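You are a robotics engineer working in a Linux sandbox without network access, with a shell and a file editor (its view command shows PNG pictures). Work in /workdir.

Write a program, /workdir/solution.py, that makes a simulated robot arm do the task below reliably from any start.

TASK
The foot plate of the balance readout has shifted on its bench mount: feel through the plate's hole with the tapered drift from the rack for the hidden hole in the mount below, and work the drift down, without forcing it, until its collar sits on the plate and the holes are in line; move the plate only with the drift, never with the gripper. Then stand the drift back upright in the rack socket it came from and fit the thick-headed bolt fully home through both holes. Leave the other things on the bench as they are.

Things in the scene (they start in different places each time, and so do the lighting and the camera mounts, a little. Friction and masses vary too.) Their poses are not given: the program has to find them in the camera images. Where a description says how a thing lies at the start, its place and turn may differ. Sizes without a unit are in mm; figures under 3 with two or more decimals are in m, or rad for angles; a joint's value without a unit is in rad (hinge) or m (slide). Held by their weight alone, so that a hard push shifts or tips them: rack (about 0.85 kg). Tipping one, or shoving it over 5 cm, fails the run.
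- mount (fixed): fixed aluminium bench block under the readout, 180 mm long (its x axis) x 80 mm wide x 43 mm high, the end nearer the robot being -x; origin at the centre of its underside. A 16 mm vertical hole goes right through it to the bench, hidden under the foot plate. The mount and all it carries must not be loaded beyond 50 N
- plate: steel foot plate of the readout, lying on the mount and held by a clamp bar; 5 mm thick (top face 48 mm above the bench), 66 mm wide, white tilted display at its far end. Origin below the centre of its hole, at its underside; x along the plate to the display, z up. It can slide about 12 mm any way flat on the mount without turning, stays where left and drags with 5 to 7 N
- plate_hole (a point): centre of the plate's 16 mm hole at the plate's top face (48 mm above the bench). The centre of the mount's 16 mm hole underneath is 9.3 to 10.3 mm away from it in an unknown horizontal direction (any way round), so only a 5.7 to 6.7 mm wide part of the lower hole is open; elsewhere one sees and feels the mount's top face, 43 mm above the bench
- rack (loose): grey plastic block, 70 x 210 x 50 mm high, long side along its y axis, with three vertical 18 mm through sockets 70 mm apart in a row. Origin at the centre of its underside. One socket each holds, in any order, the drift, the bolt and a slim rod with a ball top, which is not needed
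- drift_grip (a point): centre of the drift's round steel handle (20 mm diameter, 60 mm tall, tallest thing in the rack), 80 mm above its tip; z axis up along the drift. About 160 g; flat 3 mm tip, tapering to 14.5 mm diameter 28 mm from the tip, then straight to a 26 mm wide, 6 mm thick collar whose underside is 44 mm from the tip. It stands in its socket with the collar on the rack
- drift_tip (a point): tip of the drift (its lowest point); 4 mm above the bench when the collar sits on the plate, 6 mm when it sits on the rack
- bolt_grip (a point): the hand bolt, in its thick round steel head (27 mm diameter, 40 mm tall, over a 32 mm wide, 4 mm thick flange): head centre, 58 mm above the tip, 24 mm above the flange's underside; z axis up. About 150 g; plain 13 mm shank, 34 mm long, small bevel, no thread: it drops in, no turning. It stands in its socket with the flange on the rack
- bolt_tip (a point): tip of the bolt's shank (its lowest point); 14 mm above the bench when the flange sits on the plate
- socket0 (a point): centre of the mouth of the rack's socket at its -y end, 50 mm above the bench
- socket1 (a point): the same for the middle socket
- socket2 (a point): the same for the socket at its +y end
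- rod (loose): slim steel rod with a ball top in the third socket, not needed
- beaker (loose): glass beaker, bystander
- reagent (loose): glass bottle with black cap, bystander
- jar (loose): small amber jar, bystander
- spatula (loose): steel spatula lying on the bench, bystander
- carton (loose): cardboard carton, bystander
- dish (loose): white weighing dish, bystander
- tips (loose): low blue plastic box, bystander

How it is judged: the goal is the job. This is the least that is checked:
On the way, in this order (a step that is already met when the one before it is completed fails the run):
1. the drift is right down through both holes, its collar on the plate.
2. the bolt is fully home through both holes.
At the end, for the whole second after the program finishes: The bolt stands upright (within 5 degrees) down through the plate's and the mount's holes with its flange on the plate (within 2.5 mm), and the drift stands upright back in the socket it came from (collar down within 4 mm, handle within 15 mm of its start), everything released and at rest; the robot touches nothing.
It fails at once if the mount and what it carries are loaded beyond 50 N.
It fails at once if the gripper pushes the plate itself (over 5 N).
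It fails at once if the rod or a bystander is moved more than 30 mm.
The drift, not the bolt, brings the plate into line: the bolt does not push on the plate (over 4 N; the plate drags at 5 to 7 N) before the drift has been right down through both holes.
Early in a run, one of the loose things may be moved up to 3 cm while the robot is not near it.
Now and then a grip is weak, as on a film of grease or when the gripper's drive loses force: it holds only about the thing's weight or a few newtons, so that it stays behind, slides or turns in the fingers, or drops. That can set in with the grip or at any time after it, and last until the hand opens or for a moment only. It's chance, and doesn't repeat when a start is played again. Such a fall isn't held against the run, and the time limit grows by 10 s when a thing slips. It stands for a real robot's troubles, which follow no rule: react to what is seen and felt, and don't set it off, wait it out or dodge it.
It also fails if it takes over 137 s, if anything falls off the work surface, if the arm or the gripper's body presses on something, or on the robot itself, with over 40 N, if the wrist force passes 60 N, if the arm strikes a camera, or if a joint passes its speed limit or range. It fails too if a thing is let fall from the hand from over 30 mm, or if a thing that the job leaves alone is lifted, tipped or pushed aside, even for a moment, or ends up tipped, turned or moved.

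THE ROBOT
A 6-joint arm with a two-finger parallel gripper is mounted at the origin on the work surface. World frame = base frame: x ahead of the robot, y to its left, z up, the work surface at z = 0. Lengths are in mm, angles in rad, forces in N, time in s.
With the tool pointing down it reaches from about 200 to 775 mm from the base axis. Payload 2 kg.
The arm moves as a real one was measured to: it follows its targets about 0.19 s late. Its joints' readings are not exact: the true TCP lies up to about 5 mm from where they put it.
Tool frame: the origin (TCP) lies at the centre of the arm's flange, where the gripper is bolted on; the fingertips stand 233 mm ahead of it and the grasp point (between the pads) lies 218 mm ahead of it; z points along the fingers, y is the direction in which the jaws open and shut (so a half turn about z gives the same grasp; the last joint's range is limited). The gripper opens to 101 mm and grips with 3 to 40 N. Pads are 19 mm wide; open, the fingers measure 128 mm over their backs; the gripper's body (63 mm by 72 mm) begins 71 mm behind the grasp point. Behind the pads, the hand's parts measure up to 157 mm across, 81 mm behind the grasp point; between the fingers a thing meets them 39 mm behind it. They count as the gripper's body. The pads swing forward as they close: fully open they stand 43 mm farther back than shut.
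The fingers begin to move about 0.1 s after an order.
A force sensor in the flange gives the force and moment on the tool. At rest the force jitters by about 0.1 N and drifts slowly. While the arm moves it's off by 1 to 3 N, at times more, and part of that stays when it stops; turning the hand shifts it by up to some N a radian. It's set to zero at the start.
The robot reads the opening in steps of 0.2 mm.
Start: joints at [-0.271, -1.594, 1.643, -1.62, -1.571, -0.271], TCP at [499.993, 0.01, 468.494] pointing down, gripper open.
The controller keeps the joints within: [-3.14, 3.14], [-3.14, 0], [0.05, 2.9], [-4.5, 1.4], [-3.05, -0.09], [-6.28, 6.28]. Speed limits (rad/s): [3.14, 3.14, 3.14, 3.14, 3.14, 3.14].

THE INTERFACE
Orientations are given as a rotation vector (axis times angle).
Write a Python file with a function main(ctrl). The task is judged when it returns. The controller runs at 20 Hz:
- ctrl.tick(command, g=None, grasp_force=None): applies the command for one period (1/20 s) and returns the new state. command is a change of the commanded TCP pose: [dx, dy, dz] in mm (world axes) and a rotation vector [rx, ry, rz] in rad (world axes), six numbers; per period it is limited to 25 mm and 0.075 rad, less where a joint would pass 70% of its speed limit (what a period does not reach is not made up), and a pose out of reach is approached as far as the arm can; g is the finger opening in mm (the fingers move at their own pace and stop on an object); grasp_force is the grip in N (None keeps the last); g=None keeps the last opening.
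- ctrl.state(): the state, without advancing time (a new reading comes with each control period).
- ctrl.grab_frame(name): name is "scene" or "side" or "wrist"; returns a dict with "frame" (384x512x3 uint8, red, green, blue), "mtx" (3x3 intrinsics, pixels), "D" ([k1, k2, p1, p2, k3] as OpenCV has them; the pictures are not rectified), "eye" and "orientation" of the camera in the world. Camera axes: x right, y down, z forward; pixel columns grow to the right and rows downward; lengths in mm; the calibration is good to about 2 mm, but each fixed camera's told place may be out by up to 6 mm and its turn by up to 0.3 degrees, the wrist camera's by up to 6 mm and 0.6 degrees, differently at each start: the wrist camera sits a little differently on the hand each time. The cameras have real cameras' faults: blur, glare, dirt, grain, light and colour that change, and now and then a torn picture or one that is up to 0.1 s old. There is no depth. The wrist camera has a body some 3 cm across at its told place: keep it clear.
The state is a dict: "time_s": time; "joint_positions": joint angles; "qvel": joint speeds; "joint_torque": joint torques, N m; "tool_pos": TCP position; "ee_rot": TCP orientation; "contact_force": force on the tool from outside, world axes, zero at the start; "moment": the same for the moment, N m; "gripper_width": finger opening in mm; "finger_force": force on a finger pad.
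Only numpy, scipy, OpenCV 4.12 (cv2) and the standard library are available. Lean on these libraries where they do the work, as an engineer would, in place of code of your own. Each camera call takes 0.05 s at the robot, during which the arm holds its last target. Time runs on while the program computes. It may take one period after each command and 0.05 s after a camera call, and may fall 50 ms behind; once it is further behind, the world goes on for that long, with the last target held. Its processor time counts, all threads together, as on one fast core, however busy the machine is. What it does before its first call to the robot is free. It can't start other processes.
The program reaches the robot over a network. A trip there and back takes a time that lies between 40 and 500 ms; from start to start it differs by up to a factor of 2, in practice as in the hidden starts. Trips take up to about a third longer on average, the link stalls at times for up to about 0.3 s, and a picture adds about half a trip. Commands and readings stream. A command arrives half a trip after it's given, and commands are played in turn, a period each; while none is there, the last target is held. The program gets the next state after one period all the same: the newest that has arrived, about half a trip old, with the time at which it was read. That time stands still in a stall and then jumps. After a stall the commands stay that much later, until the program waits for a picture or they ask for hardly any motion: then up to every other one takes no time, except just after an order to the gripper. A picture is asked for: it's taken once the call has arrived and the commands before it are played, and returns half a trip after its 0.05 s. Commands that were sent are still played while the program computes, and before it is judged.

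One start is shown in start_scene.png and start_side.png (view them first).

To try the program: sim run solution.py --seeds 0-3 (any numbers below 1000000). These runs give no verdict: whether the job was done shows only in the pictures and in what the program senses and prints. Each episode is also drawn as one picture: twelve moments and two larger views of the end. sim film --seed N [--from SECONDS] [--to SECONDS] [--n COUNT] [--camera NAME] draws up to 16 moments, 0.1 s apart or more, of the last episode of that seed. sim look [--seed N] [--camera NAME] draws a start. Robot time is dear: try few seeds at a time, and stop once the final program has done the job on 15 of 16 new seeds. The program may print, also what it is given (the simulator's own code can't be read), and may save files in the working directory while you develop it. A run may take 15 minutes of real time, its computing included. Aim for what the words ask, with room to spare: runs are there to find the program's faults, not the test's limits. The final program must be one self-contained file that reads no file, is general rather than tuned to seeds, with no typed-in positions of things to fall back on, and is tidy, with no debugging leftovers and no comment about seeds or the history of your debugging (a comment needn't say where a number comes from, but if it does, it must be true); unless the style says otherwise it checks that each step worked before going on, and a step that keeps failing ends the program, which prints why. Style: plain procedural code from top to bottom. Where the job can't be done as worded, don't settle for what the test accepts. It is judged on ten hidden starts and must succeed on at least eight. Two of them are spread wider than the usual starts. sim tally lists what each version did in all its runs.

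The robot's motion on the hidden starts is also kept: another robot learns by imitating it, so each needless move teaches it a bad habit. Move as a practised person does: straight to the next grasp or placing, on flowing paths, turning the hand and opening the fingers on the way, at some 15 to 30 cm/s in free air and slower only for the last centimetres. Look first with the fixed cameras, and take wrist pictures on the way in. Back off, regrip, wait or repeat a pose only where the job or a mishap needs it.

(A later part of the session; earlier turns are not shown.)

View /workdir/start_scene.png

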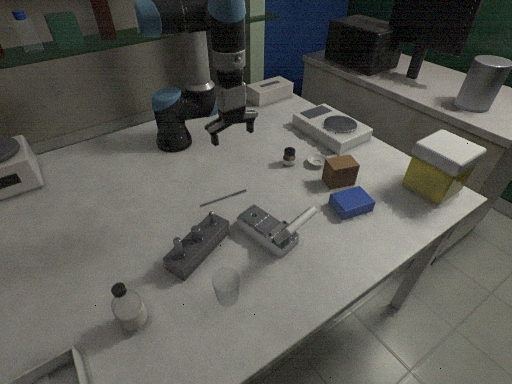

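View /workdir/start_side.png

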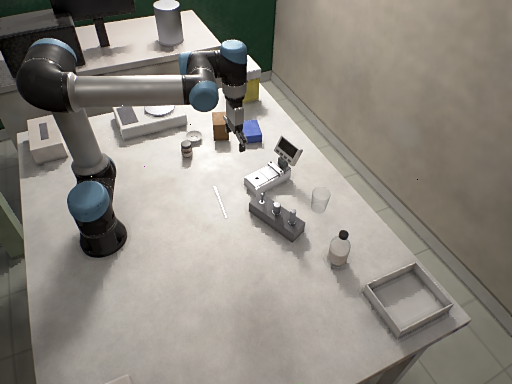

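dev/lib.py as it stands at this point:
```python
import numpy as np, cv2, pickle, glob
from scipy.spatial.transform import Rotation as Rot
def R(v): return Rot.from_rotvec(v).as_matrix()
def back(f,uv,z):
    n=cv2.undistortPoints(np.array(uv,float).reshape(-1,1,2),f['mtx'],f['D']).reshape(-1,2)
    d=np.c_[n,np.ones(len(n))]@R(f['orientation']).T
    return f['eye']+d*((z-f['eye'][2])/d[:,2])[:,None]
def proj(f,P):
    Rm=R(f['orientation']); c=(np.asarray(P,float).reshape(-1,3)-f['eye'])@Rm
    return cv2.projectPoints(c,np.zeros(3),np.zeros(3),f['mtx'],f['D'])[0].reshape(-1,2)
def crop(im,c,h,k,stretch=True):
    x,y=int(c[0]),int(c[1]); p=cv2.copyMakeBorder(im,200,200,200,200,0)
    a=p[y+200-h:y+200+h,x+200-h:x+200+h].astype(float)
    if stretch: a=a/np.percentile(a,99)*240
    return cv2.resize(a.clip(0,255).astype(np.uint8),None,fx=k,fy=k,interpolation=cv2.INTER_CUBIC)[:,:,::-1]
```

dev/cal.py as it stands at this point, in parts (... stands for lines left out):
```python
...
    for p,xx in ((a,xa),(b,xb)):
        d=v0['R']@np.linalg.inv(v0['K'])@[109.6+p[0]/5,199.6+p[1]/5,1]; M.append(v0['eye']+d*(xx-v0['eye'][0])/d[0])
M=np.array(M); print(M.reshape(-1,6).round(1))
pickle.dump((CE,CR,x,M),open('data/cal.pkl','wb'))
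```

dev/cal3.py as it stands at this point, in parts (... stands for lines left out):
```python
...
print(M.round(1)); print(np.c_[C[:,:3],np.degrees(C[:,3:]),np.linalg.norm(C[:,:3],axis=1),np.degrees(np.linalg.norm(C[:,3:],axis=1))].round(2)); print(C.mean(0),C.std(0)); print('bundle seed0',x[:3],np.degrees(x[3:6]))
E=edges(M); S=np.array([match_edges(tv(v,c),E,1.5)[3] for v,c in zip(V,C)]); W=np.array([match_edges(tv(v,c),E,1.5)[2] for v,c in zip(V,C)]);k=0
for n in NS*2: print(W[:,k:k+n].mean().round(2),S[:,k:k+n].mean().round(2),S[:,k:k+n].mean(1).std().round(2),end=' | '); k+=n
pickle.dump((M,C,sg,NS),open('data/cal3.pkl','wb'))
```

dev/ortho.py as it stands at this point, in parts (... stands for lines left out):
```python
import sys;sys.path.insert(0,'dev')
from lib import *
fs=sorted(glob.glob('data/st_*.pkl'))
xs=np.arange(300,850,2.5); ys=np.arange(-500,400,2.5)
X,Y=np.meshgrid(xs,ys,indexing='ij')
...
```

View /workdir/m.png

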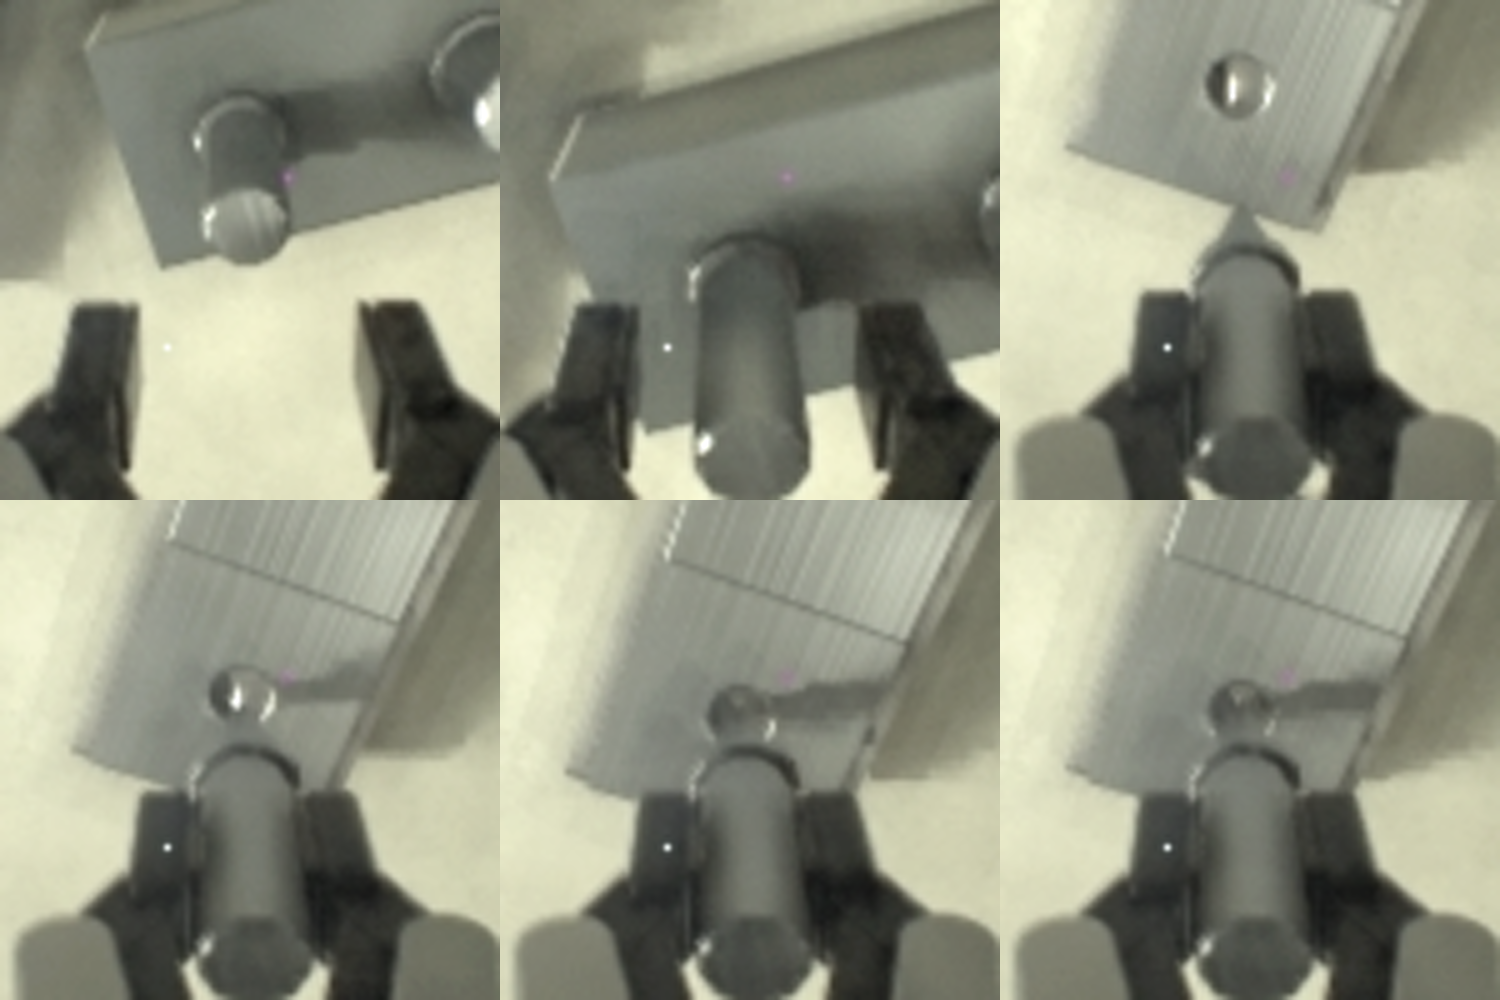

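```bash
cd /workdir; python3 - <<'E'
import pickle,numpy as np
from scipy.spatial.transform import Rotation as Rot
CE,CR,x,M0=pickle.load(open('data/cal.pkl','rb'))
M,C,sg,NS=pickle.load(open('data/cal3.pkl','rb'))
print(CE,Rot.from_matrix(CR).as_rotvec())
for m,s in zip(M,sg): print('   ',tuple(float(round(a,2)) for a in m)+(-s,),',')
E
cat > solution.py <<'E'
"""Line up the readout's foot plate with the drift, put the drift back and fit the bolt.

Units are mm, N, s and rad. The hand points straight down all the way. A tool's "foot" is the
centre of the underside of its collar or flange. Poses of the rack and the plate are
(x, y, z, yaw) of the centre of the rack's top face and of the mouth of the plate's hole.
"""
import itertools

import cv2
import numpy as np
from scipy.optimize import least_squares
from scipy.spatial.transform import Rotation

DT = 0.05
UP = np.array([0.0, 0.0, 1.0])
AHEAD = np.array([1.0, 0.0, 0.0])

PLATE_TOP, MOUNT_TOP, RACK_TOP = 48.0, 43.0, 50.0
HOLE_SHIFT = 9.8                        # distance between the two holes at the start
# Each tool above its foot, as a stack of cylinders (radius, bottom, top).
SHAPES = {"drift": [(13, 0, 6), (10, 6, 66)],
          "bolt": [(16, 0, 4), (13.5, 4, 44)],
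          "rod": [(12, 0, 4), (4, 4, 38), (7.5, 44, 46)]}
SHANK = {"drift": 44.0, "bolt": 34.0}   # tip below the foot
GRIP = {"drift": 36.0, "bolt": 25.0}    # grasp point above the foot
WIDTH = {"drift": 20.0, "bolt": 27.0}

GRASP_POINT = 218.0                     # ahead of the TCP
GRIP_FORCE = 40.0
STIFFNESS = 10.0                        # N/mm that a blocked downward command builds up
SERVO_GIVE = 0.08                       # mm/N of it that shows in the joint readings
SIDE_STIFFNESS = 3.0                    # N/mm sideways at the tip of a held tool
TRIES = 4

# Edges of the open gripper's +y half in the tool frame: two ends, and which side is dark.
GRIPPER = [@@GRIPPER@@]

robot = {}


def stop(reason):
    print("Stopped:", reason)
    raise RuntimeError(reason)


def rot(vector):
    return Rotation.from_rotvec(vector).as_matrix()


def heading(angle):
    return np.array([np.cos(angle), np.sin(angle), 0.0])


def turn(angle):
    return np.c_[heading(angle), heading(angle + np.pi / 2), UP]


# ---------------------------------------------------------------- pictures and edges

def make_view(shot):
    """A picture as smoothed grey levels without hot pixels, with its camera."""
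    grey = cv2.cvtColor(shot["frame"], cv2.COLOR_RGB2GRAY)
    ring = np.array([[1, 1, 1], [1, 0, 1], [1, 1, 1]], np.uint8)
    speck = (grey > cv2.dilate(grey, ring) + 25.0) | (grey < cv2.erode(grey, ring) - 25.0)
    grey = np.where(speck, cv2.medianBlur(grey, 3), grey).astype(np.float32)
    grey = cv2.GaussianBlur(grey / max(float(np.median(grey[:200])), 1.0), (0, 0), 0.6)
    return {"img": grey, "K": shot["mtx"], "D": shot["D"], "eye": np.array(shot["eye"]),
            "R": rot(shot["orientation"]), "wrist": False}


def project(view, points):
    c = (points - view["eye"]) @ view["R"]
    xy = c[..., :2] / c[..., 2:]
    if np.any(view["D"]):
        k1, k2, p1, p2, k3 = view["D"]
        x, y = xy[..., 0], xy[..., 1]
        r2 = np.minimum(x * x + y * y, 1.2)
        k = 1 + r2 * (k1 + r2 * (k2 + r2 * k3))
        xy = np.stack([x * k + 2 * p1 * x * y + p2 * (r2 + 2 * x * x),
                       y * k + 2 * p2 * x * y + p1 * (r2 + 2 * y * y)], -1)
    return xy * np.diag(view["K"])[:2] + view["K"][:2, 2]


def sample(image, uv, method=cv2.INTER_CUBIC):
    return cv2.remap(image, uv.astype(np.float32), None, method, borderMode=cv2.BORDER_REPLICATE)


def in_picture(uv):
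    return (uv[..., 0] > 3) & (uv[..., 0] < 508) & (uv[..., 1] > 3) & (uv[..., 1] < 380)


def line(a, b, step=4.0, sign=0):
    """Samples of an edge: rows of point, tangent and sign (+1: dark on its left, 0: either side)."""
    a, b = np.array(a, float), np.array(b, float)
    length = np.linalg.norm(b - a)
    n = max(2, int(length / step))
    points = a + np.outer((np.arange(n) + 0.5) / n, b - a)
    return np.c_[points, np.tile((b - a) / length, (n, 1)), np.full(n, sign)]


def circle(height, radius, n):
    t = 2 * np.pi * (np.arange(n) + 0.5) / n
    c, s, zero = np.cos(t), np.sin(t), np.zeros(n)
    return np.c_[radius * c, radius * s, zero + height, -s, c, zero, zero]


def moved(edges, rotation, shift):
    return np.c_[edges[:, :3] @ rotation.T + shift, edges[:, 3:6] @ rotation.T, edges[:, 6]]


def place(edges, pose):
    return moved(edges, turn(pose[3]), pose[:3])


def project_edges(view, edges):
    uv = project(view, edges[..., :3])
    tangent = project(view, edges[..., :3] + edges[..., 3:6]) - uv
    tangent /= np.linalg.norm(tangent, axis=-1, keepdims=True) + 1e-9
    return uv, tangent, tangent[..., ::-1] * [-1, 1]


def scan(view, stack, blur):
    """How well each set of edges in a stack lies on the picture, from 0 to 1."""
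    image = cv2.GaussianBlur(view["img"], (0, 0), blur)
    slope = np.dstack([cv2.Sobel(image, -1, 1, 0), cv2.Sobel(image, -1, 0, 1)]) / (8 * (image[..., None] + 0.15))
    uv, tangent, normal = project_edges(view, stack)
    slope = sample(slope, uv, cv2.INTER_LINEAR)
    across, along = (slope * normal).sum(-1), np.abs((slope * tangent).sum(-1))
    across = np.where(stack[..., 6] == 0, np.abs(across), across * stack[..., 6])
    across = np.maximum(across - along, 0) * in_picture(uv)
    return (across / (across + 0.04)).mean(-1)


def shifted(edges, shifts):
    return edges[None] + np.c_[shifts, np.zeros((len(shifts), 4))][:, None]


def grid(*axes):
    return np.array(list(itertools.product(*axes)), float)


def match_edges(view, edges, reach):
    """For each edge sample, the picture's edge within `reach` pixels: place, normal, weight, distance."""
    uv, tangent, normal = project_edges(view, edges)
    steps = np.arange(-reach - 1.0, reach + 1.01, 0.5)
    across = uv[:, None] + steps[None, :, None] * normal[:, None]
    level = sum(sample(view["img"], across + k * tangent[:, None]) for k in (-1, 0, 1)) / 3
    slope = (level[:, 2:] - level[:, :-2]) / (level.mean(1, keepdims=True) + 0.15)
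    slope = np.where(edges[:, 6:] == 0, np.abs(slope), np.maximum(slope * edges[:, 6:], 0))
    slope *= in_picture(uv)[:, None]
    before, mid, after, steps = slope[:, :-2], slope[:, 1:-1], slope[:, 2:], steps[2:-2]
    merit = ((mid >= before) & (mid > after)) * mid / (mid + 0.08) * np.exp(-(steps / reach) ** 2)
    best = np.arange(len(uv)), merit.argmax(1)
    a, b, c = before[best], mid[best], after[best]
    distance = steps[best[1]] + 0.25 * np.clip((a - c) / np.minimum(a - 2 * b + c, -1e-9), -1, 1)
    return uv + distance[:, None] * normal, normal, b / (b + 0.04) * (merit[best] > 0), distance


def edge_score(view, edges):
    seen = in_picture(project(view, edges[:, :3]))
    _, _, weight, distance = match_edges(view, edges, 1.5)
    return float((weight * np.exp(-0.5 * (distance / 0.8) ** 2)).sum() / max(seen.sum(), 0.5 * len(edges)))


def fit(model, guess, spread, reaches=(2.5, 1.5, 1.5)):
    """The parameters, about `spread` from the guess, for which model(x) = (view, edges) fits best."""
    x = np.zeros(len(guess))
    for reach in reaches:
        found, normal, weight, _ = match_edges(*model(guess + x * spread), reach)

        def misfit(y):
            view, edges = model(guess + y * spread)
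            r = ((project(view, edges[:, :3]) - found) * normal).sum(1) / (0.3 * reach)
            return np.r_[0.6 * reach * weight * np.sign(r) * np.sqrt(np.log1p(r * r)), y]

        x = least_squares(misfit, x, ftol=1e-4, max_nfev=8).x
    return guess + x * spread


def hidden(points, eye, posts):
    """Which points lie behind one of the upright cylinders (x, y, radius, bottom, top)."""
    out = np.zeros(len(points), bool)
    ray = eye - points
    for x, y, radius, bottom, top in posts:
        low = np.maximum((bottom - points[:, 2]) / ray[:, 2], 0)
        high = (top - points[:, 2]) / ray[:, 2]
        d = np.array([x, y]) - points[:, :2]
        t = np.clip((d * ray[:, :2]).sum(1) / ((ray[:, :2] ** 2).sum(1) + 1e-9), low, np.maximum(low, high))
        out |= (high > 0) & (np.linalg.norm(d - t[:, None] * ray[:, :2], axis=1) < radius)
    return out


def clear_of_hand(view, edges):
    """The edges that the hand does not cover in a wrist picture."""
    if not view["wrist"]:
        return edges
    u, v = (project(view, edges[:, :3]) - project(view, view["tcp"] + [10, 0, -233])).T
    return edges[(v < view.get("hand_top", 0) - 4) | (np.abs(u) > 45 + 0.55 * v)]


# ---------------------------------------------------------------- models of the things

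def socket(rack, k):
    return rack[:3] + turn(rack[3]) @ [0, 70.0 * (k - 1), 0]


def rack_edges(rack, eye):
    """The rack's edges that the eye sees, in the rack's frame."""
    eye = turn(rack[3]).T @ (eye - rack[:3])
    top = np.array([[35, -105, 0], [35, 105, 0], [-35, 105, 0], [-35, -105, 0]], float)
    edges = []
    for a, b in zip(top, np.roll(top, -1, 0)):
        facing = np.cross(b - a, UP) @ (eye - a) / np.linalg.norm(b - a)
        if facing > 20:
            edges += [line(a, b), line(a - RACK_TOP * UP, b - RACK_TOP * UP, 10, 1)]
        else:
            edges.append(line(a, b, 3 if facing < 0 else 10, 1))
    edges = np.vstack(edges)
    return edges[~hidden(edges[:, :3], eye, [(0, y, 15, 0, 66) for y in (-70, 0, 70)])]


def tool_edges(name, eye, shank=False):
    """The outline of an upright tool about its foot, for an eye at that place from the foot."""
    facing = np.arctan2(eye[1], eye[0])
    edges = []
    for radius, bottom, top in SHAPES[name]:
        edges.append(circle(top, radius, int(2.5 * radius) + 4))
        if top - bottom > 10 and np.hypot(*eye[:2]) > 2 * radius:
            half = np.arccos(radius / np.hypot(*eye[:2]))
            for side in (radius * heading(facing - half), radius * heading(facing + half)):
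                edges.append(line(side + bottom * UP, side + top * UP))
    if shank:
        radius = SHAPES[name][0][0]
        edges.append(circle(0, radius, 32))
        for side in (heading(facing - 1.3), heading(facing + 1.3)):
            if name == "drift":
                edges.append(line(7.25 * side - 16 * UP, 1.5 * side - 44 * UP, 3))
        if name == "bolt":
            edges.append(circle(-33, 6.5, 24))
    edges = np.vstack(edges)
    posts = [(0, 0, radius - 0.3, bottom, top) for radius, bottom, top in SHAPES[name]]
    return edges[~hidden(edges[:, :3], eye, posts + [(0, 0, 6.2, -33, 0)] * (name == "bolt"))]


def standing(view, name, foot):
    return moved(tool_edges(name, view["eye"] - foot), np.eye(3), foot)


def plate_edges():
    return np.vstack([line((-33.3, -30, 0), (-33.3, 30, 0), 2.5), line((-30, -33, 0), (70, -33, 0), 3),
                      line((-30, 33, 0), (70, 33, 0), 3), circle(0, 9.0, 40)])


# ---------------------------------------------------------------- finding the things

def calibrate_wrist(view, state):
    """Find how the wrist camera really sits on the hand from the outline of the open gripper."""
    tool = rot(state["ee_rot"])
    eye, axes = tool.T @ (view["eye"] - state["tool_pos"]), tool.T @ view["R"]
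    half = np.vstack([line(g[:3], g[3:6], np.linalg.norm(np.subtract(g[:3], g[3:6])) / 9.5, g[6]) for g in GRIPPER])
    edges = np.vstack([half, half * [1, -1, 1, 1, -1, 1, -1]])
    offsets = grid(np.arange(-7.5, 8, 1.25), np.arange(-7.5, 8, 1.25), np.arange(-6, 7, 2))
    start = offsets[scan(dict(view, eye=eye, R=axes), shifted(edges, -offsets), 1.0).argmax()]

    def model(x):
        return dict(view, eye=eye + x[:3], R=rot(x[3:]) @ axes), edges

    x = fit(model, np.r_[start, 0, 0, 0], np.array([3, 3, 3, 0.005, 0.005, 0.005]), (3, 2, 1.5, 1.5))
    return {"eye": eye, "axes": axes, "error": x, "score": edge_score(*model(x))}


def corrected(view, camera):
    """A wrist view with the camera where it really is, and the TCP at that moment."""
    tool = view["R"] @ camera["axes"].T
    return dict(view, wrist=True, tcp=view["eye"] - tool @ camera["eye"], eye=view["eye"] + tool @ camera["error"][:3],
                R=tool @ rot(camera["error"][3:]) @ camera["axes"])


def top_view(view, xs, ys, z):
    """The picture's log brightness on a level plane, and where the camera sees that plane."""
    gx, gy = np.meshgrid(xs, ys)
    uv = project(view, np.dstack([gx, gy, np.full(gx.shape, z)]))
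    return np.log(np.maximum(sample(view["img"], uv), 0) + 0.1), in_picture(uv)


def stencil(points, yaw, cell):
    kernel = np.zeros((69, 69), np.float32)
    i = np.round((points @ turn(yaw).T)[:, :2] / cell).astype(int) + 34
    np.add.at(kernel, (i[:, 1], i[:, 0]), 1.0 / len(points))
    return kernel


def peaks(scores, xs, ys, z, yaws, count):
    best, which = scores.max(0), scores.argmax(0)
    rows, cols = np.nonzero(best == cv2.dilate(best, np.ones((9, 9), np.uint8)))
    order = np.argsort(-best[rows, cols])[:count]
    return [np.array([xs[c], ys[r], z, yaws[which[r, c]]]) for r, c in zip(rows[order], cols[order])]


def rack_candidates(views):
    """Places in reach where all cameras see a dark patch of the rack's size."""
    cell = 4.0
    xs, ys = np.arange(150, 850, cell), np.arange(-700, 700, cell)
    dark = np.ones((len(ys), len(xs)), np.float32)
    for view in views:
        image, seen = top_view(view, xs, ys, RACK_TOP - 5)
        small = cv2.resize(np.where(seen, image, np.float32(0.1)), None, fx=0.25, fy=0.25, interpolation=cv2.INTER_AREA)
        bench = cv2.morphologyEx(cv2.medianBlur(small, 5), cv2.MORPH_CLOSE, np.ones((11, 11), np.uint8))
        depth = np.clip((cv2.resize(bench, image.shape[::-1]) - image) / 0.45, 0, 1)
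        dark = np.minimum(dark, np.where(seen, depth, np.float32(view["wrist"])))
    points = grid(np.arange(-51, 52, 2), np.arange(-121, 122, 2), [0])
    out = np.maximum(np.abs(points[:, 0]) - 35, np.abs(points[:, 1]) - 105)
    yaws = np.radians(np.arange(-88, 90, 4))
    scores = [cv2.filter2D(dark, -1, stencil(points[out < 0], a, cell) - stencil(points[out > 4], a, cell)) for a in yaws]
    return peaks(np.array(scores), xs, ys, RACK_TOP, yaws, 5)


def plate_candidates(views, rack):
    """Places away from the rack where the cameras see a hole in a plain strip of the plate's width."""
    cell = 2.5
    xs, ys = np.arange(250, 800, cell), np.arange(-500, 500, cell)
    radius = np.hypot(*np.mgrid[-12:13, -12:13]) * cell
    core, ring = radius < 10, (radius > 15) & (radius < 28)
    field = spot = 0
    for view in views:
        image, seen = top_view(view, xs, ys, PLATE_TOP)
        slope = (cv2.Sobel(image, -1, 1, 0) + 1j * cv2.Sobel(image, -1, 0, 1)) / 8
        size = np.abs(slope) + 1e-6
        busy = size / (size + 0.04) * seen * (2 if view["wrist"] else 1)
        field = field + busy * (slope / size) ** 2
        spot = spot + cv2.filter2D(busy, -1, core / core.sum() - ring / ring.sum())
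    from_rack = (np.dstack(np.meshgrid(xs, ys)) - rack[:2]) @ turn(rack[3])[:2, :2]
    spot[(np.abs(from_rack) < [55, 125]).all(-1)] = -10
    sides = np.vstack([line((-30, y, 0), (75, y, 0), 1) for y in (-36, -33, 33, 36)])[:, :3]
    ends = np.vstack([line((x, -30, 0), (x, 30, 0), 1) for x in (-36, -33.5, -33.5, 33.5)])[:, :3]
    yaws = np.radians(np.arange(-80, 81, 4))
    scores = [cv2.filter2D(np.real(field * np.exp(-2j * a)).astype(np.float32), -1,
                           stencil(ends, a, cell) - stencil(sides, a, cell)) + 2 * spot for a in yaws]
    return peaks(np.array(scores), xs, ys, PLATE_TOP, yaws, 1)


def best_pose(view, edges, pose, span, step, turns, blur):
    """The best of a grid of poses about `pose`."""
    axis = np.arange(-span, span + 0.1, step)
    shifts = grid(axis, axis, [0])
    scores = np.array([scan(view, shifted(place(edges, pose + [0, 0, 0, a]), shifts), blur) for a in turns])
    k, i = np.unravel_index(scores.argmax(), scores.shape)
    return pose + np.r_[shifts[i], turns[k]]


def locate_rack(view, rack, span, step, turns, spread_z):
    """The rack's pose near `rack`, and how well it fits."""
    edges = rack_edges(rack, view["eye"])[::2]
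    rack = best_pose(view, edges, rack, span, step, turns, 1.0)
    edges = rack_edges(rack, view["eye"])
    edges = moved(clear_of_hand(view, place(edges, rack)), turn(rack[3]).T, -turn(rack[3]).T @ rack[:3])
    rack = fit(lambda x: (view, place(edges, x)), rack, np.array([5, 5, spread_z, 0.05]))
    return rack, edge_score(view, place(edges, rack))


def tool_evidence(view, rack):
    """How well each tool (rows) fits each socket (columns)."""
    return np.array([[edge_score(view, standing(view, name, socket(rack, k))) for k in range(3)] for name in SHAPES])


def best_order(evidence):
    """The socket of each tool, the evidence for that order, and its lead over the next best."""
    ranked = sorted((-evidence[range(3), order].sum(), order) for order in itertools.permutations(range(3)))
    return dict(zip(SHAPES, ranked[0][1])), -ranked[0][0], ranked[1][0] - ranked[0][0]


def survey_rack(views):
    """The rack's pose and the evidence for the order of its tools, or None."""
    best = None
    for guess in rack_candidates(views):
        poses, scores = zip(*[locate_rack(view, guess, 10, 2.5, [-0.04, 0, 0.04], 1.0) for view in views])
        evidence = sum(tool_evidence(view, pose) for view, pose in zip(views, poses))
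        merit = (sum(scores) + best_order(evidence)[1] / 3) / 6
        if best is None or merit > best[0]:
            best = merit, np.average(poses, 0, np.array(scores) ** 2 + 1e-6), evidence
        if merit > 0.5:
            break
    print("rack merit", best[0], best_order(best[2]))
    return best[1:] if best[0] > 0.35 else None


def locate_plate(view, plate, span):
    """The plate's pose near `plate`, and how well it fits."""
    edges = plate_edges()
    plate = best_pose(view, edges, plate, span, 1.0, [-0.04, 0, 0.04], 0.5)
    plate = fit(lambda x: (view, place(edges, x)), plate, np.array([3, 3, 0.3, 0.05]), (1.5, 1.5))
    return plate, edge_score(view, place(edges, plate))


def opening_darkness(view, plate, angles):
    """For each direction, how much darker than the rest the plate's hole is where the lower hole would show."""
    points = grid(np.arange(-8, 8.1, 0.5), np.arange(-8, 8.1, 0.5), [MOUNT_TOP - PLATE_TOP])
    ray = view["eye"] - plate[:3]
    at_mouth = points + ray * (PLATE_TOP - MOUNT_TOP - 1) / ray[2]
    points = points[(np.hypot(*points.T[:2]) < 7.5) & (np.hypot(*at_mouth.T[:2]) < 7.5)]
    level = np.log(np.maximum(sample(view["img"], project(view, points + plate[:3])[None])[0], 0) + 0.1)
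    lens = np.array([np.hypot(*(points - HOLE_SHIFT * heading(a)).T[:2]) < 7.5 for a in angles])
    return level.mean() - lens @ level / np.maximum(lens.sum(1), 1)


def pose_in_hand(view, name):
    """How far the held tool has slid down and turned in the fingers, and how well that fits."""
    grasp = view["tcp"] - GRASP_POINT * UP
    edges = tool_edges(name, view["eye"] - grasp + GRIP[name] * UP, shank=True)

    def model(x):
        tilt = rot([0, x[1], 0])
        return view, moved(edges, tilt, grasp + x[2] * AHEAD - tilt @ UP * (GRIP[name] + x[0]))

    poses = grid(np.arange(-12, 38, 1.5), np.radians(np.arange(-24, 25, 2)), [0])
    scores = scan(view, np.array([model(x)[1] for x in poses]), 0.5)
    x = fit(model, poses[scores.argmax()], np.array([2, 0.02, 0.5]), (1.5, 1.5))
    print("   in hand", name, x, edge_score(*model(x)), edge_score(*model(np.zeros(3))))
    return x, edge_score(*model(x))


# ---------------------------------------------------------------- moving and feeling

def step(target, opening=None):
    """One control period towards a TCP position."""
    force = None if opening is None else GRIP_FORCE
    robot["state"] = robot["ctrl"].tick(np.r_[target - robot["cmd"], 0, 0, 0], opening, force)
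    robot["cmd"] = np.array(target, float)
    return robot["state"]


def pause(periods):
    for _ in range(periods):
        step(robot["cmd"])


def glide(legs, opening=None):
    """Flow through legs (target, mean speed, blend): each starts `blend` mm before the last one ends."""
    u = np.linspace(0, 1, 201)
    ease = u ** 3 * (10 - 15 * u + 6 * u * u)
    start, here, begin, plan = robot["cmd"], robot["cmd"], 0.0, []
    for target, speed, blend in legs:
        length = np.linalg.norm(target - here) + 1e-6
        duration = max(length / speed, 0.35 + 0.04 * np.sqrt(length))
        plan.append((target - here, begin, duration))
        begin += duration * np.interp(1 - blend / length, ease, u)
        here = target
    times = np.arange(DT, max(b + d for _, b, d in plan) + DT, DT)
    path = start + sum(np.outer(np.interp((times - b) / d, u, ease), move) for move, b, d in plan)
    lags = []
    for i, point in enumerate(path):
        state = step(point, opening if i == 0 else None)
        if 15 < np.linalg.norm(state["tool_pos"] - start) and i < len(path) - 1:
            lags.append(i - np.linalg.norm(path[:i + 1] - state["tool_pos"], axis=1).argmin())
    if len(lags) > 5:
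        robot["lag"] = max(DT * np.median(lags), 0.25)


def wrist_view():
    """A wrist picture with the arm at rest; the force sensor is zeroed there too."""
    pause(6)
    view = corrected(make_view(robot["ctrl"].grab_frame("wrist")), robot["camera"])
    state = step(robot["cmd"])
    robot["zero"] = state["contact_force"][2], np.array(state["moment"])
    return view


def feel(state):
    """The upward force on the held tool, and the sideways force on it from the moment."""
    moment = state["moment"] - robot["zero"][1]
    lever = max(state["tool_pos"][2] - PLATE_TOP, 200.0) / 1000
    return state["contact_force"][2] - robot["zero"][0], np.array([-moment[1], moment[0], 0]) / lever


def lower(until, touch, budget):
    """Lower the hand, yielding sideways, until the TCP is at height `until` (True) or `touch` N resist (False).

    The readings come late, so the command is never further ahead of them than would build up
    `budget` N against a dead stop.
    """
    state, speed, pressed = robot["state"], 0.0, 0
    for _ in range(500):
        push, side = feel(state)
        ahead = state["tool_pos"][2] - robot["cmd"][2] - SERVO_GIVE * max(push, 0)
        arrived = ahead < 7
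        pressed = pressed + 1 if arrived and push > touch else 0
        if pressed >= 2:
            return False
        if state["tool_pos"][2] <= until:
            return True
        room = (budget - max(push, 0)) / STIFFNESS
        speed += 0.5 * (room / robot["lag"] - speed)
        move = -UP * np.clip(min(speed * DT, room - ahead), 0, None) * (not pressed)
        size = np.linalg.norm(side)
        if arrived and size > 0.8:
            way = side / size
            short = (state["tool_pos"] - robot["cmd"]) @ way + (size - 0.5) / SIDE_STIFFNESS
            move = move + way * np.clip(0.3 * short, 0, 0.3)
        state = step(robot["cmd"] + move)
    return False


def ease_off(force):
    """After a touch, set the height at which the tool presses with about `force`."""
    push = feel(robot["state"])[0]
    touch_height = robot["state"]["tool_pos"][2] + (1.15 / STIFFNESS - SERVO_GIVE) * push
    target = np.r_[robot["cmd"][:2], touch_height - 1.15 * force / STIFFNESS]
    for point in np.linspace(robot["cmd"], target, 4)[1:]:
        step(point)
    return touch_height


def slide_to_opening(path, speed):
    """Slide the lightly pressed tip along a path; the index of the point where it sinks, or None."""
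    height = ease_off(6.0)
    pause(int(robot["lag"] / DT) + 1)
    pressed = feel(robot["state"])[0]
    length = np.r_[0, np.cumsum(np.linalg.norm(np.diff(path, axis=0), axis=1))]
    index = np.interp(np.arange(0, length[-1] + speed * robot["lag"], speed * DT), length, np.arange(len(path))).astype(int)
    light = []
    for i in index:
        state = step(np.r_[path[i, :2], robot["cmd"][2]])
        if feel(state)[0] < min(0.35 * pressed, 2.5):
            light.append(np.linalg.norm(path[:i + 1, :2] - state["tool_pos"][:2], axis=1).argmin())
            if len(light) >= 3:
                return light[0], height
        else:
            light = []
    return None, height


# ---------------------------------------------------------------- handling the tools

def tcp_for(name, foot):
    """Where the TCP is when it holds the tool properly with its foot there."""
    return foot + (GRASP_POINT + GRIP[name]) * UP


def holding(name):
    return abs(robot["state"]["gripper_width"] - WIDTH[name]) < 4


def open_for(name):
    return WIDTH[name] + 22


def grasp(name, foot):
    """Come down round a standing tool and close on it."""
    target = tcp_for(name, foot)
    above = np.r_[target[:2], max(robot["cmd"][2] - 8, target[2])]
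    glide([(above, 120, 12), (target, 100, 0)], open_for(name))
    pause(2)
    step(target, WIDTH[name] - 12)
    firm = 0
    for _ in range(int(robot["lag"] / DT) + 24):
        firm = firm + 1 if step(target)["finger_force"] > 0.6 * GRIP_FORCE else 0
        if firm >= 2:
            break
    print("   grasp", name, robot["state"]["gripper_width"], robot["state"]["finger_force"], robot["state"]["moment"])
    return firm >= 2 and holding(name)


def release(name):
    step(robot["cmd"], open_for(name))
    for _ in range(60):
        if step(robot["cmd"])["gripper_width"] > WIDTH[name] + 4:
            return
    stop("the fingers do not open")


def carry(name, foot):
    """Lift the held tool straight out, and take it over everything on the bench to hover with its foot there."""
    end = tcp_for(name, foot)
    height = max(tcp_for(name, (130 + SHANK[name]) * UP)[2], end[2])
    glide([(np.r_[robot["cmd"][:2], height], 130, 45), (np.r_[end[:2], height], 190, 45), (end, 120, 0)])


def over_rack(rack, k):
    """TCP position with the fingertips clear of the tallest tool, just short of a socket."""
    return socket(rack, k) + (66 + 15 + 233) * UP - 20 * AHEAD


def look_at_rack(rack):
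    """A wrist picture and the rack's pose in it; the rack may have been moved."""
    for _ in range(TRIES):
        view = wrist_view()
        found, score = locate_rack(view, rack, 36, 3, np.arange(-0.12, 0.13, 0.04), 2.0)
        print("rack", found, score, found - rack)
        if score > 0.4:
            return view, found
    stop("the rack does not show in the wrist picture")


def look_at_plate(plate):
    for _ in range(TRIES):
        view = wrist_view()
        found, score = locate_plate(view, plate, 7)
        print("plate", found, score, found - plate)
        if score > 0.3:
            return view, found
    stop("the plate does not show in the wrist picture")


def tool_foot(view, name, guess):
    """The foot of a tool standing near `guess`, and how well it fits."""
    edges = tool_edges(name, view["eye"] - guess)
    foot = fit(lambda x: (view, moved(edges, np.eye(3), x)), guess, np.array([1.0, 1.0, 0.05]), (2, 1.5))
    score = edge_score(view, moved(edges, np.eye(3), foot))
    print("   foot", name, foot - guess, score)
    return foot, score


def work_drift_in(plate, angle):
    """Feel for the lower hole, first towards `angle`, and work the drift down to its collar."""
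    def tip_at(a, z):
        return tcp_for("drift", plate[:3] + 4.5 * heading(a) + (z - PLATE_TOP + SHANK["drift"]) * UP)

    start = tip_at(angle, PLATE_TOP + 2)
    glide([(start + 12 * UP, 120, 25), (start, 60, 0)])
    for _ in range(TRIES):
        if lower(tip_at(angle, MOUNT_TOP - 3.5)[2], 5.0, 25):
            break
        angles = angle + np.radians(np.arange(0, 420, 2))
        i, height = slide_to_opening(np.array([tip_at(a, 0) for a in angles]), 7.0)
        print("   felt", i, height - tip_at(0, 0)[2])
        if i is not None:
            angle = angles[i] + np.radians(35)
        glide([(np.r_[tip_at(angle, 0)[:2], height + 0.5], 20, 0)])
        pause(int(robot["lag"] / DT))
    else:
        stop("the drift does not find the lower hole")
    seat = tcp_for("drift", plate[:3])[2]
    if lower(seat + 5, 26, 42):
        lower(seat + 4, 26, 30)
        lower(seat - 14, max(feel(robot["state"])[0], 0) + 7, 30)
    return ease_off(1.0) - seat


def set_down(name, foot):
    """Lower the held tool the last millimetres onto its collar; how far above `foot` it stopped."""
    seat = tcp_for(name, foot)[2]
    lower(seat - 14, 4.5, 22)
    return ease_off(0.5) - seat


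def main(ctrl):
    np.set_printoptions(precision=2, suppress=True, linewidth=200)
    state = ctrl.state()
    robot.update(ctrl=ctrl, state=state, cmd=np.array(state["tool_pos"]), lag=0.7)

    views = [make_view(ctrl.grab_frame(name)) for name in ("scene", "side", "wrist")]
    robot["camera"] = calibrate_wrist(views[2], state)
    print(robot["camera"]["error"], robot["camera"]["score"])
    views[2] = corrected(views[2], robot["camera"])
    rack, evidence = survey_rack(views)
    plate, score = locate_plate(views[2], plate_candidates(views, rack)[0], 7)
    print("plate", plate, score)
    angles = np.radians(np.arange(0, 360, 5))
    dark0 = opening_darkness(views[2], plate, angles)

    order = best_order(evidence)[0]
    glide([(over_rack(rack, order["drift"]), 190, 0)], open_for("drift"))
    view, rack = look_at_rack(rack)
    print(best_order(tool_evidence(view, rack)))
    foot, score = tool_foot(view, "drift", socket(rack, order["drift"]))
    tool_foot(view, "bolt", socket(rack, order["bolt"]))
    foot = socket(rack, order["drift"])
    if not grasp("drift", foot):
        stop("grasp")
    carry("drift", plate[:3] + (42 + SHANK["drift"]) * UP - 45 * AHEAD)
    plate[2] = rack[2] - 2
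    view, plate = look_at_plate(plate)
    pose_in_hand(view, "drift")
    if not holding("drift"):
        stop("lost")
    dark = opening_darkness(view, plate, angles)
    angle = angles[(dark + 0.5 * dark0).argmax()]
    print("dir", np.degrees([angles[dark0.argmax()], angles[dark.argmax()], angle]), dark0.max(), dark.max(), "lag", robot["lag"], robot["state"]["time_s"])
    short = work_drift_in(plate, angle)
    hole = robot["cmd"] - tcp_for("drift", np.zeros(3))
    d = hole - plate[:3]
    print("seated", short, d, np.hypot(*d[:2]), np.degrees(np.arctan2(d[1], d[0])) % 360, robot["state"]["time_s"])

    home = socket(rack, order["drift"])
    carry("drift", home + (70 + SHANK["drift"]) * UP - 25 * AHEAD)
    view, rack = look_at_rack(rack)
    pose_in_hand(view, "drift")
    if not holding("drift"):
        stop("lost")
    home = socket(rack, order["drift"])
    end = tcp_for("drift", home + 4 * UP)
    glide([(end + 55 * UP, 120, 25), (end, 70, 0)])
    print("returned", set_down("drift", home), robot["state"]["time_s"])
    release("drift")
    end = over_rack(rack, order["bolt"])
    glide([(np.r_[robot["cmd"][:2], end[2]], 120, 10), (end, 150, 0)], open_for("bolt"))
    view, rack = look_at_rack(rack)
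    tool_foot(view, "drift", socket(rack, order["drift"]))
    tool_foot(view, "bolt", socket(rack, order["bolt"]))
    if not grasp("bolt", socket(rack, order["bolt"])):
        stop("grasp")
    carry("bolt", hole + (36 + SHANK["bolt"]) * UP - 45 * AHEAD)
    view, plate = look_at_plate(np.r_[hole[:2], plate[2:]])
    pose_in_hand(view, "bolt")
    if not holding("bolt"):
        stop("lost")
    start = tcp_for("bolt", hole + (SHANK["bolt"] + 3) * UP)
    glide([(start + 12 * UP, 120, 25), (start, 60, 0)])
    if not lower(start[2] - 11, 5.0, 25):
        ease_off(0)
        stop("bolt blocked")
    glide([(np.r_[robot["cmd"][:2], start[2] - SHANK["bolt"]], 25, 0)])
    print("bolt", set_down("bolt", hole), robot["cmd"] - tcp_for("bolt", hole), robot["state"]["time_s"])
    release("bolt")
    glide([(robot["cmd"] + 60 * UP, 120, 0)])
    view = wrist_view()
    tool_foot(view, "bolt", hole)
E
python3 - <<'E'
import pickle
M,C,sg,NS=pickle.load(open('/workdir/data/cal3.pkl','rb'))
rows=[str(tuple(float(round(a,1)) for a in m)+(-s,)) for m,s in zip(M,sg)]
txt=',\n           '.join(', '.join(rows[i:i+2]) for i in range(0,9,2))
s=open('/workdir/solution.py').read().replace('@@GRIPPER@@',txt); open('/workdir/solution.py','w').write(s)
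E
cat > dev/t2.py <<'E'
import sys,time;sys.path.insert(0,'dev');sys.path.insert(0,'.')
from lib import crop,pickle,glob
from solution import *
np.set_printoptions(precision=2,suppress=True,linewidth=200)
def draw(v,E,c,h=60,k=3):
    im=crop(cv2.cvtColor((v['img']*100).clip(0,255).astype(np.uint8),cv2.COLOR_GRAY2RGB),c,h,k).copy()
    for u in project(v,E[:,:3]):
        q=(u-[int(c[0])-h,int(c[1])-h]+0.5)*k-0.5; cv2.circle(im,(int(round(q[0])),int(round(q[1]))),0,(0,0,255),-1)
    return im
if __name__=='__main__':
  ims=[]
  for fn in sorted(glob.glob('data/st_*.pkl')):
    d=pickle.load(open(fn,'rb')); t=time.process_time()
    V=[make_view(d[n]) for n in ['scene','side','wrist']]; cam=calibrate_wrist(V[2],d['s0']); V[2]=corrected(V[2],cam); t1=time.process_time()
    rk,ev=survey_rack(V); t2=time.process_time(); pl,sc=locate_plate(V[2],plate_candidates(V,rk)[0],7)
    print(fn[8:15],cam['error'][:3],np.degrees(cam['error'][3:]),round(cam['score'],2),rk,pl,round(sc,2),np.array([t1-t,t2-t1,time.process_time()-t2]))
    v=V[1]
    E=np.vstack([place(rack_edges(rk,v['eye']),rk)]+[standing(v,n,socket(rk,k)) for n,k in best_order(ev)[0].items()])
    ims.append(np.hstack([draw(v,E,project(v,rk[:3]),40,3),draw(V[2],place(plate_edges(),pl),project(V[2],pl[:3]),40,3)]))
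  cv2.imwrite('m.png',np.vstack([np.hstack(ims[i*4:i*4+4]) for i in range(5)]))
E
OMP_NUM_THREADS=1 OPENBLAS_NUM_THREADS=1 python3 dev/t2.py
```

View /workdir/m.png

```text
[94.79822174 -1.84560366 60.20491976] [-0.33790197 -0.33754902  1.5445928 ]
    (6.42, 55.82, 191.54, 5.31, 65.2, 192.61, -1) ,
    (4.59, 65.28, 192.63, 8.2, 62.66, 165.96, -1) ,
    (8.55, 50.69, 189.54, -7.39, 50.7, 189.34, 1) ,
    (-10.12, 50.46, 190.81, -10.8, 50.45, 175.29, 1) ,
    (8.45, 10.64, 143.64, 5.84, 41.94, 152.81, -1) ,
    (3.81, 66.22, 163.16, 5.53, 69.23, 151.76, -1) ,
    (14.75, 25.71, 129.89, 13.2, 31.0, 118.93, -1) ,
    (12.86, 33.61, 108.9, 14.21, 33.88, 105.68, -1) ,
    (21.32, 6.05, 94.17, 20.26, 30.31, 94.64, 1) ,
rack merit 0.6517386283422121 ({'drift': 0, 'bolt': 2, 'rod': 1}, np.float64(5.094764880173479), np.float64(1.2744094697740538))
1123759 [-1.4   1.44  0.64] [0.1  0.27 0.33] 0.82 [ 452.13 -309.92   50.6     0.03] [558.73 228.58  47.94  -0.2 ] 0.76 [0.06 0.22 0.2 ]
rack merit 0.6846602001031323 ({'drift': 2, 'bolt': 1, 'rod': 0}, np.float64(5.049033009855807), np.float64(1.2026334027496683))
1126169 [ 3.94 -1.33 -2.02] [0.57 0.2  0.08] 0.84 [ 384.01 -317.52   50.32   -0.44] [521.46 202.46  48.03  -0.34] 0.67 [0.04 0.23 0.2 ]
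rack merit 0.6214633145020554 ({'drift': 2, 'bolt': 1, 'rod': 0}, np.float64(4.732506038233192), np.float64(0.9981848703048035))
1131432 [ 1.52 -2.85  1.21] [-0.24  0.36  0.27] 0.77 [ 622.78 -174.24   51.02    0.28] [573.97  35.04  48.02  -0.36] 0.53 [0.05 0.22 0.19]
rack merit 0.6273033863148757 ({'drift': 1, 'bolt': 2, 'rod': 0}, np.float64(4.729884159450761), np.float64(1.0227624016565948))
1133375 [-2.24 -2.88  3.07] [-0.06  0.49  0.05] 0.8 [ 606.76 -298.03   50.58   -0.4 ] [636.82 -32.95  47.99  -0.1 ] 0.56 [0.06 0.24 0.21]
rack merit 0.6268472150654042 ({'drift': 0, 'bolt': 2, 'rod': 1}, np.float64(5.107140597368392), np.float64(1.1135443618833172))
1133393 [-3.22  4.09  2.26] [-0.12  0.52 -0.08] 0.79 [ 470.92 -292.08   50.46    0.05] [655.68  41.63  47.96  -0.33] 0.7 [0.05 0.23 0.2 ]
rack merit 0.6155149333686509 ({'drift': 0, 'bolt': 2, 'rod': 1}, np.float64(4.816347733024328), np.float64(1.000737734591676))
1134634 [0.72 3.05 0.64] [-0.15  0.27  0.14] 0.74 [ 597.39 -258.64   50.55    0.05] [631.95 125.21  47.86   0.3 ] 0.68 [0.05 0.22 0.19]
rack merit 0.6378231228127532 ({'drift': 0, 'bolt': 2, 'rod': 1}, np.float64(4.977195758064628), np.float64(1.2760550873437913))
1134944 [ 3.06  2.4  -2.83] [-0.25  0.05  0.09] 0.84 [ 619.6  -215.39   50.83    0.21] [488.88  55.66  48.07  -0.25] 0.64 [0.04 0.22 0.2 ]
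rack merit 0.6453433322262477 ({'drift': 0, 'bolt': 1, 'rod': 2}, np.float64(5.15256621600397), np.float64(1.2466139588582785))
1137332 [-3.5  -0.82  3.52] [-0.07 -0.05 -0.09] 0.73 [ 407.71 -223.13   50.29   -0.4 ] [488.67  74.61  47.97  -0.23] 0.59 [0.05 0.34 0.19]
rack merit 0.6460416312763543 ({'drift': 0, 'bolt': 1, 'rod': 2}, np.float64(5.25411854898152), np.float64(1.0391463642318062))
1137872 [-3.65 -2.18 -2.37] [ 0.17 -0.5  -0.11] 0.8 [ 444.12 -402.44   50.44    0.09] [551.77 203.51  48.    -0.16] 0.57 [0.05 0.22 0.19]
rack merit 0.5796986915004081 ({'drift': 2, 'bolt': 1, 'rod': 0}, np.float64(4.73435770314928), np.float64(1.0318497171339294))
1138978 [-0.71 -2.59  1.37] [ 0.22 -0.17  0.21] 0.79 [ 511.8  -286.02   50.51    0.23] [469.34 155.67  47.91   0.19] 0.67 [0.05 0.22 0.2 ]
rack merit 0.6334704154258336 ({'drift': 0, 'bolt': 2, 'rod': 1}, np.float64(4.95580620837811), np.float64(1.1706636828500931))
1143119 [ 1.39 -1.72  3.53] [ 0.14  0.29 -0.14] 0.76 [ 446.71 -224.91   50.45   -0.39] [426.33  56.03  48.03  -0.3 ] 0.62 [0.05 0.23 0.2 ]
rack merit 0.6246623228724313 ({'drift': 2, 'bolt': 0, 'rod': 1}, np.float64(4.911535213988925), np.float64(0.9548221340103162))
1144363 [-4.81  0.38  2.92] [ 0.39 -0.05 -0.26] 0.84 [ 557.3  -267.86   50.66   -0.01] [573.53 -40.32  48.03  -0.1 ] 0.56 [0.05 0.22 0.19]
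rack merit 0.6424398492672317 ({'drift': 1, 'bolt': 0, 'rod': 2}, np.float64(5.340109401429147), np.float64(1.3266920626588812))
1146633 [-0.45 -0.92 -4.57] [-0.12 -0.33  0.26] 0.84 [ 487.88 -320.75   50.79    0.28] [635.23  28.92  47.99  -0.3 ] 0.62 [0.04 0.22 0.19]
rack merit 0.6551368682767786 ({'drift': 0, 'bolt': 2, 'rod': 1}, np.float64(5.172148028598571), np.float64(1.27758237574007))
1149965 [-1.87 -1.43  1.71] [-0.2   0.21  0.08] 0.83 [ 552.77 -331.53   50.6     0.14] [558.87  95.6   48.09   0.05] 0.65 [0.05 0.22 0.2 ]
rack merit 0.6119856261512718 ({'drift': 1, 'bolt': 2, 'rod': 0}, np.float64(5.181667687162181), np.float64(1.0788360989483383))
1150142 [ 3.47 -1.3  -0.84] [ 0.35  0.15 -0.14] 0.81 [ 481.52 -201.84   50.53    0.27] [612.34  76.43  48.04  -0.3 ] 0.6 [0.04 0.22 0.19]
rack merit 0.6187856358376282 ({'drift': 0, 'bolt': 2, 'rod': 1}, np.float64(5.0784916240192155), np.float64(1.2490200926550523))
1150207 [ 1.43 -2.55  0.79] [-0.1   0.1   0.02] 0.83 [ 608.89 -227.95   50.61    0.03] [490.71 -22.26  48.02   0.24] 0.6 [0.04 0.22 0.19]
rack merit 0.6101057254936176 ({'drift': 0, 'bolt': 1, 'rod': 2}, np.float64(5.065871086039765), np.float64(1.2352609381987092))
1155824 [0.89 0.77 2.37] [0.3  0.5  0.06] 0.76 [ 641.38 -207.82   50.49    0.12] [583.07 119.92  48.05  -0.11] 0.63 [0.04 0.49 0.2 ]
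rack merit 0.6514881056733632 ({'drift': 1, 'bolt': 2, 'rod': 0}, np.float64(5.256970636067395), np.float64(1.0952694253970119))
1156502 [-0.87 -2.82  2.37] [ 0.38 -0.06  0.17] 0.83 [ 526.58 -259.01   50.55    0.06] [564.5   47.63  47.99  -0.18] 0.68 [0.05 0.22 0.19]
rack merit 0.6788686779120017 ({'drift': 2, 'bolt': 0, 'rod': 1}, np.float64(4.943762962470343), np.float64(0.9485290686793331))
1159404 [1.37 1.77 0.52] [ 0.09 -0.33 -0.35] 0.82 [ 603.67 -312.63   50.61   -0.  ] [625.17 153.41  48.04  -0.31] 0.72 [0.05 0.22 0.2 ]
rack merit 0.6371236989200559 ({'drift': 0, 'bolt': 2, 'rod': 1}, np.float64(4.913687270118761), np.float64(1.134507054728508))
1163422 [0.17 1.75 0.65] [ 0.4   0.18 -0.1 ] 0.78 [ 513.36 -257.09   49.98   -0.22] [523.61  80.31  48.07   0.2 ] 0.64 [0.05 0.23 0.2 ]
```

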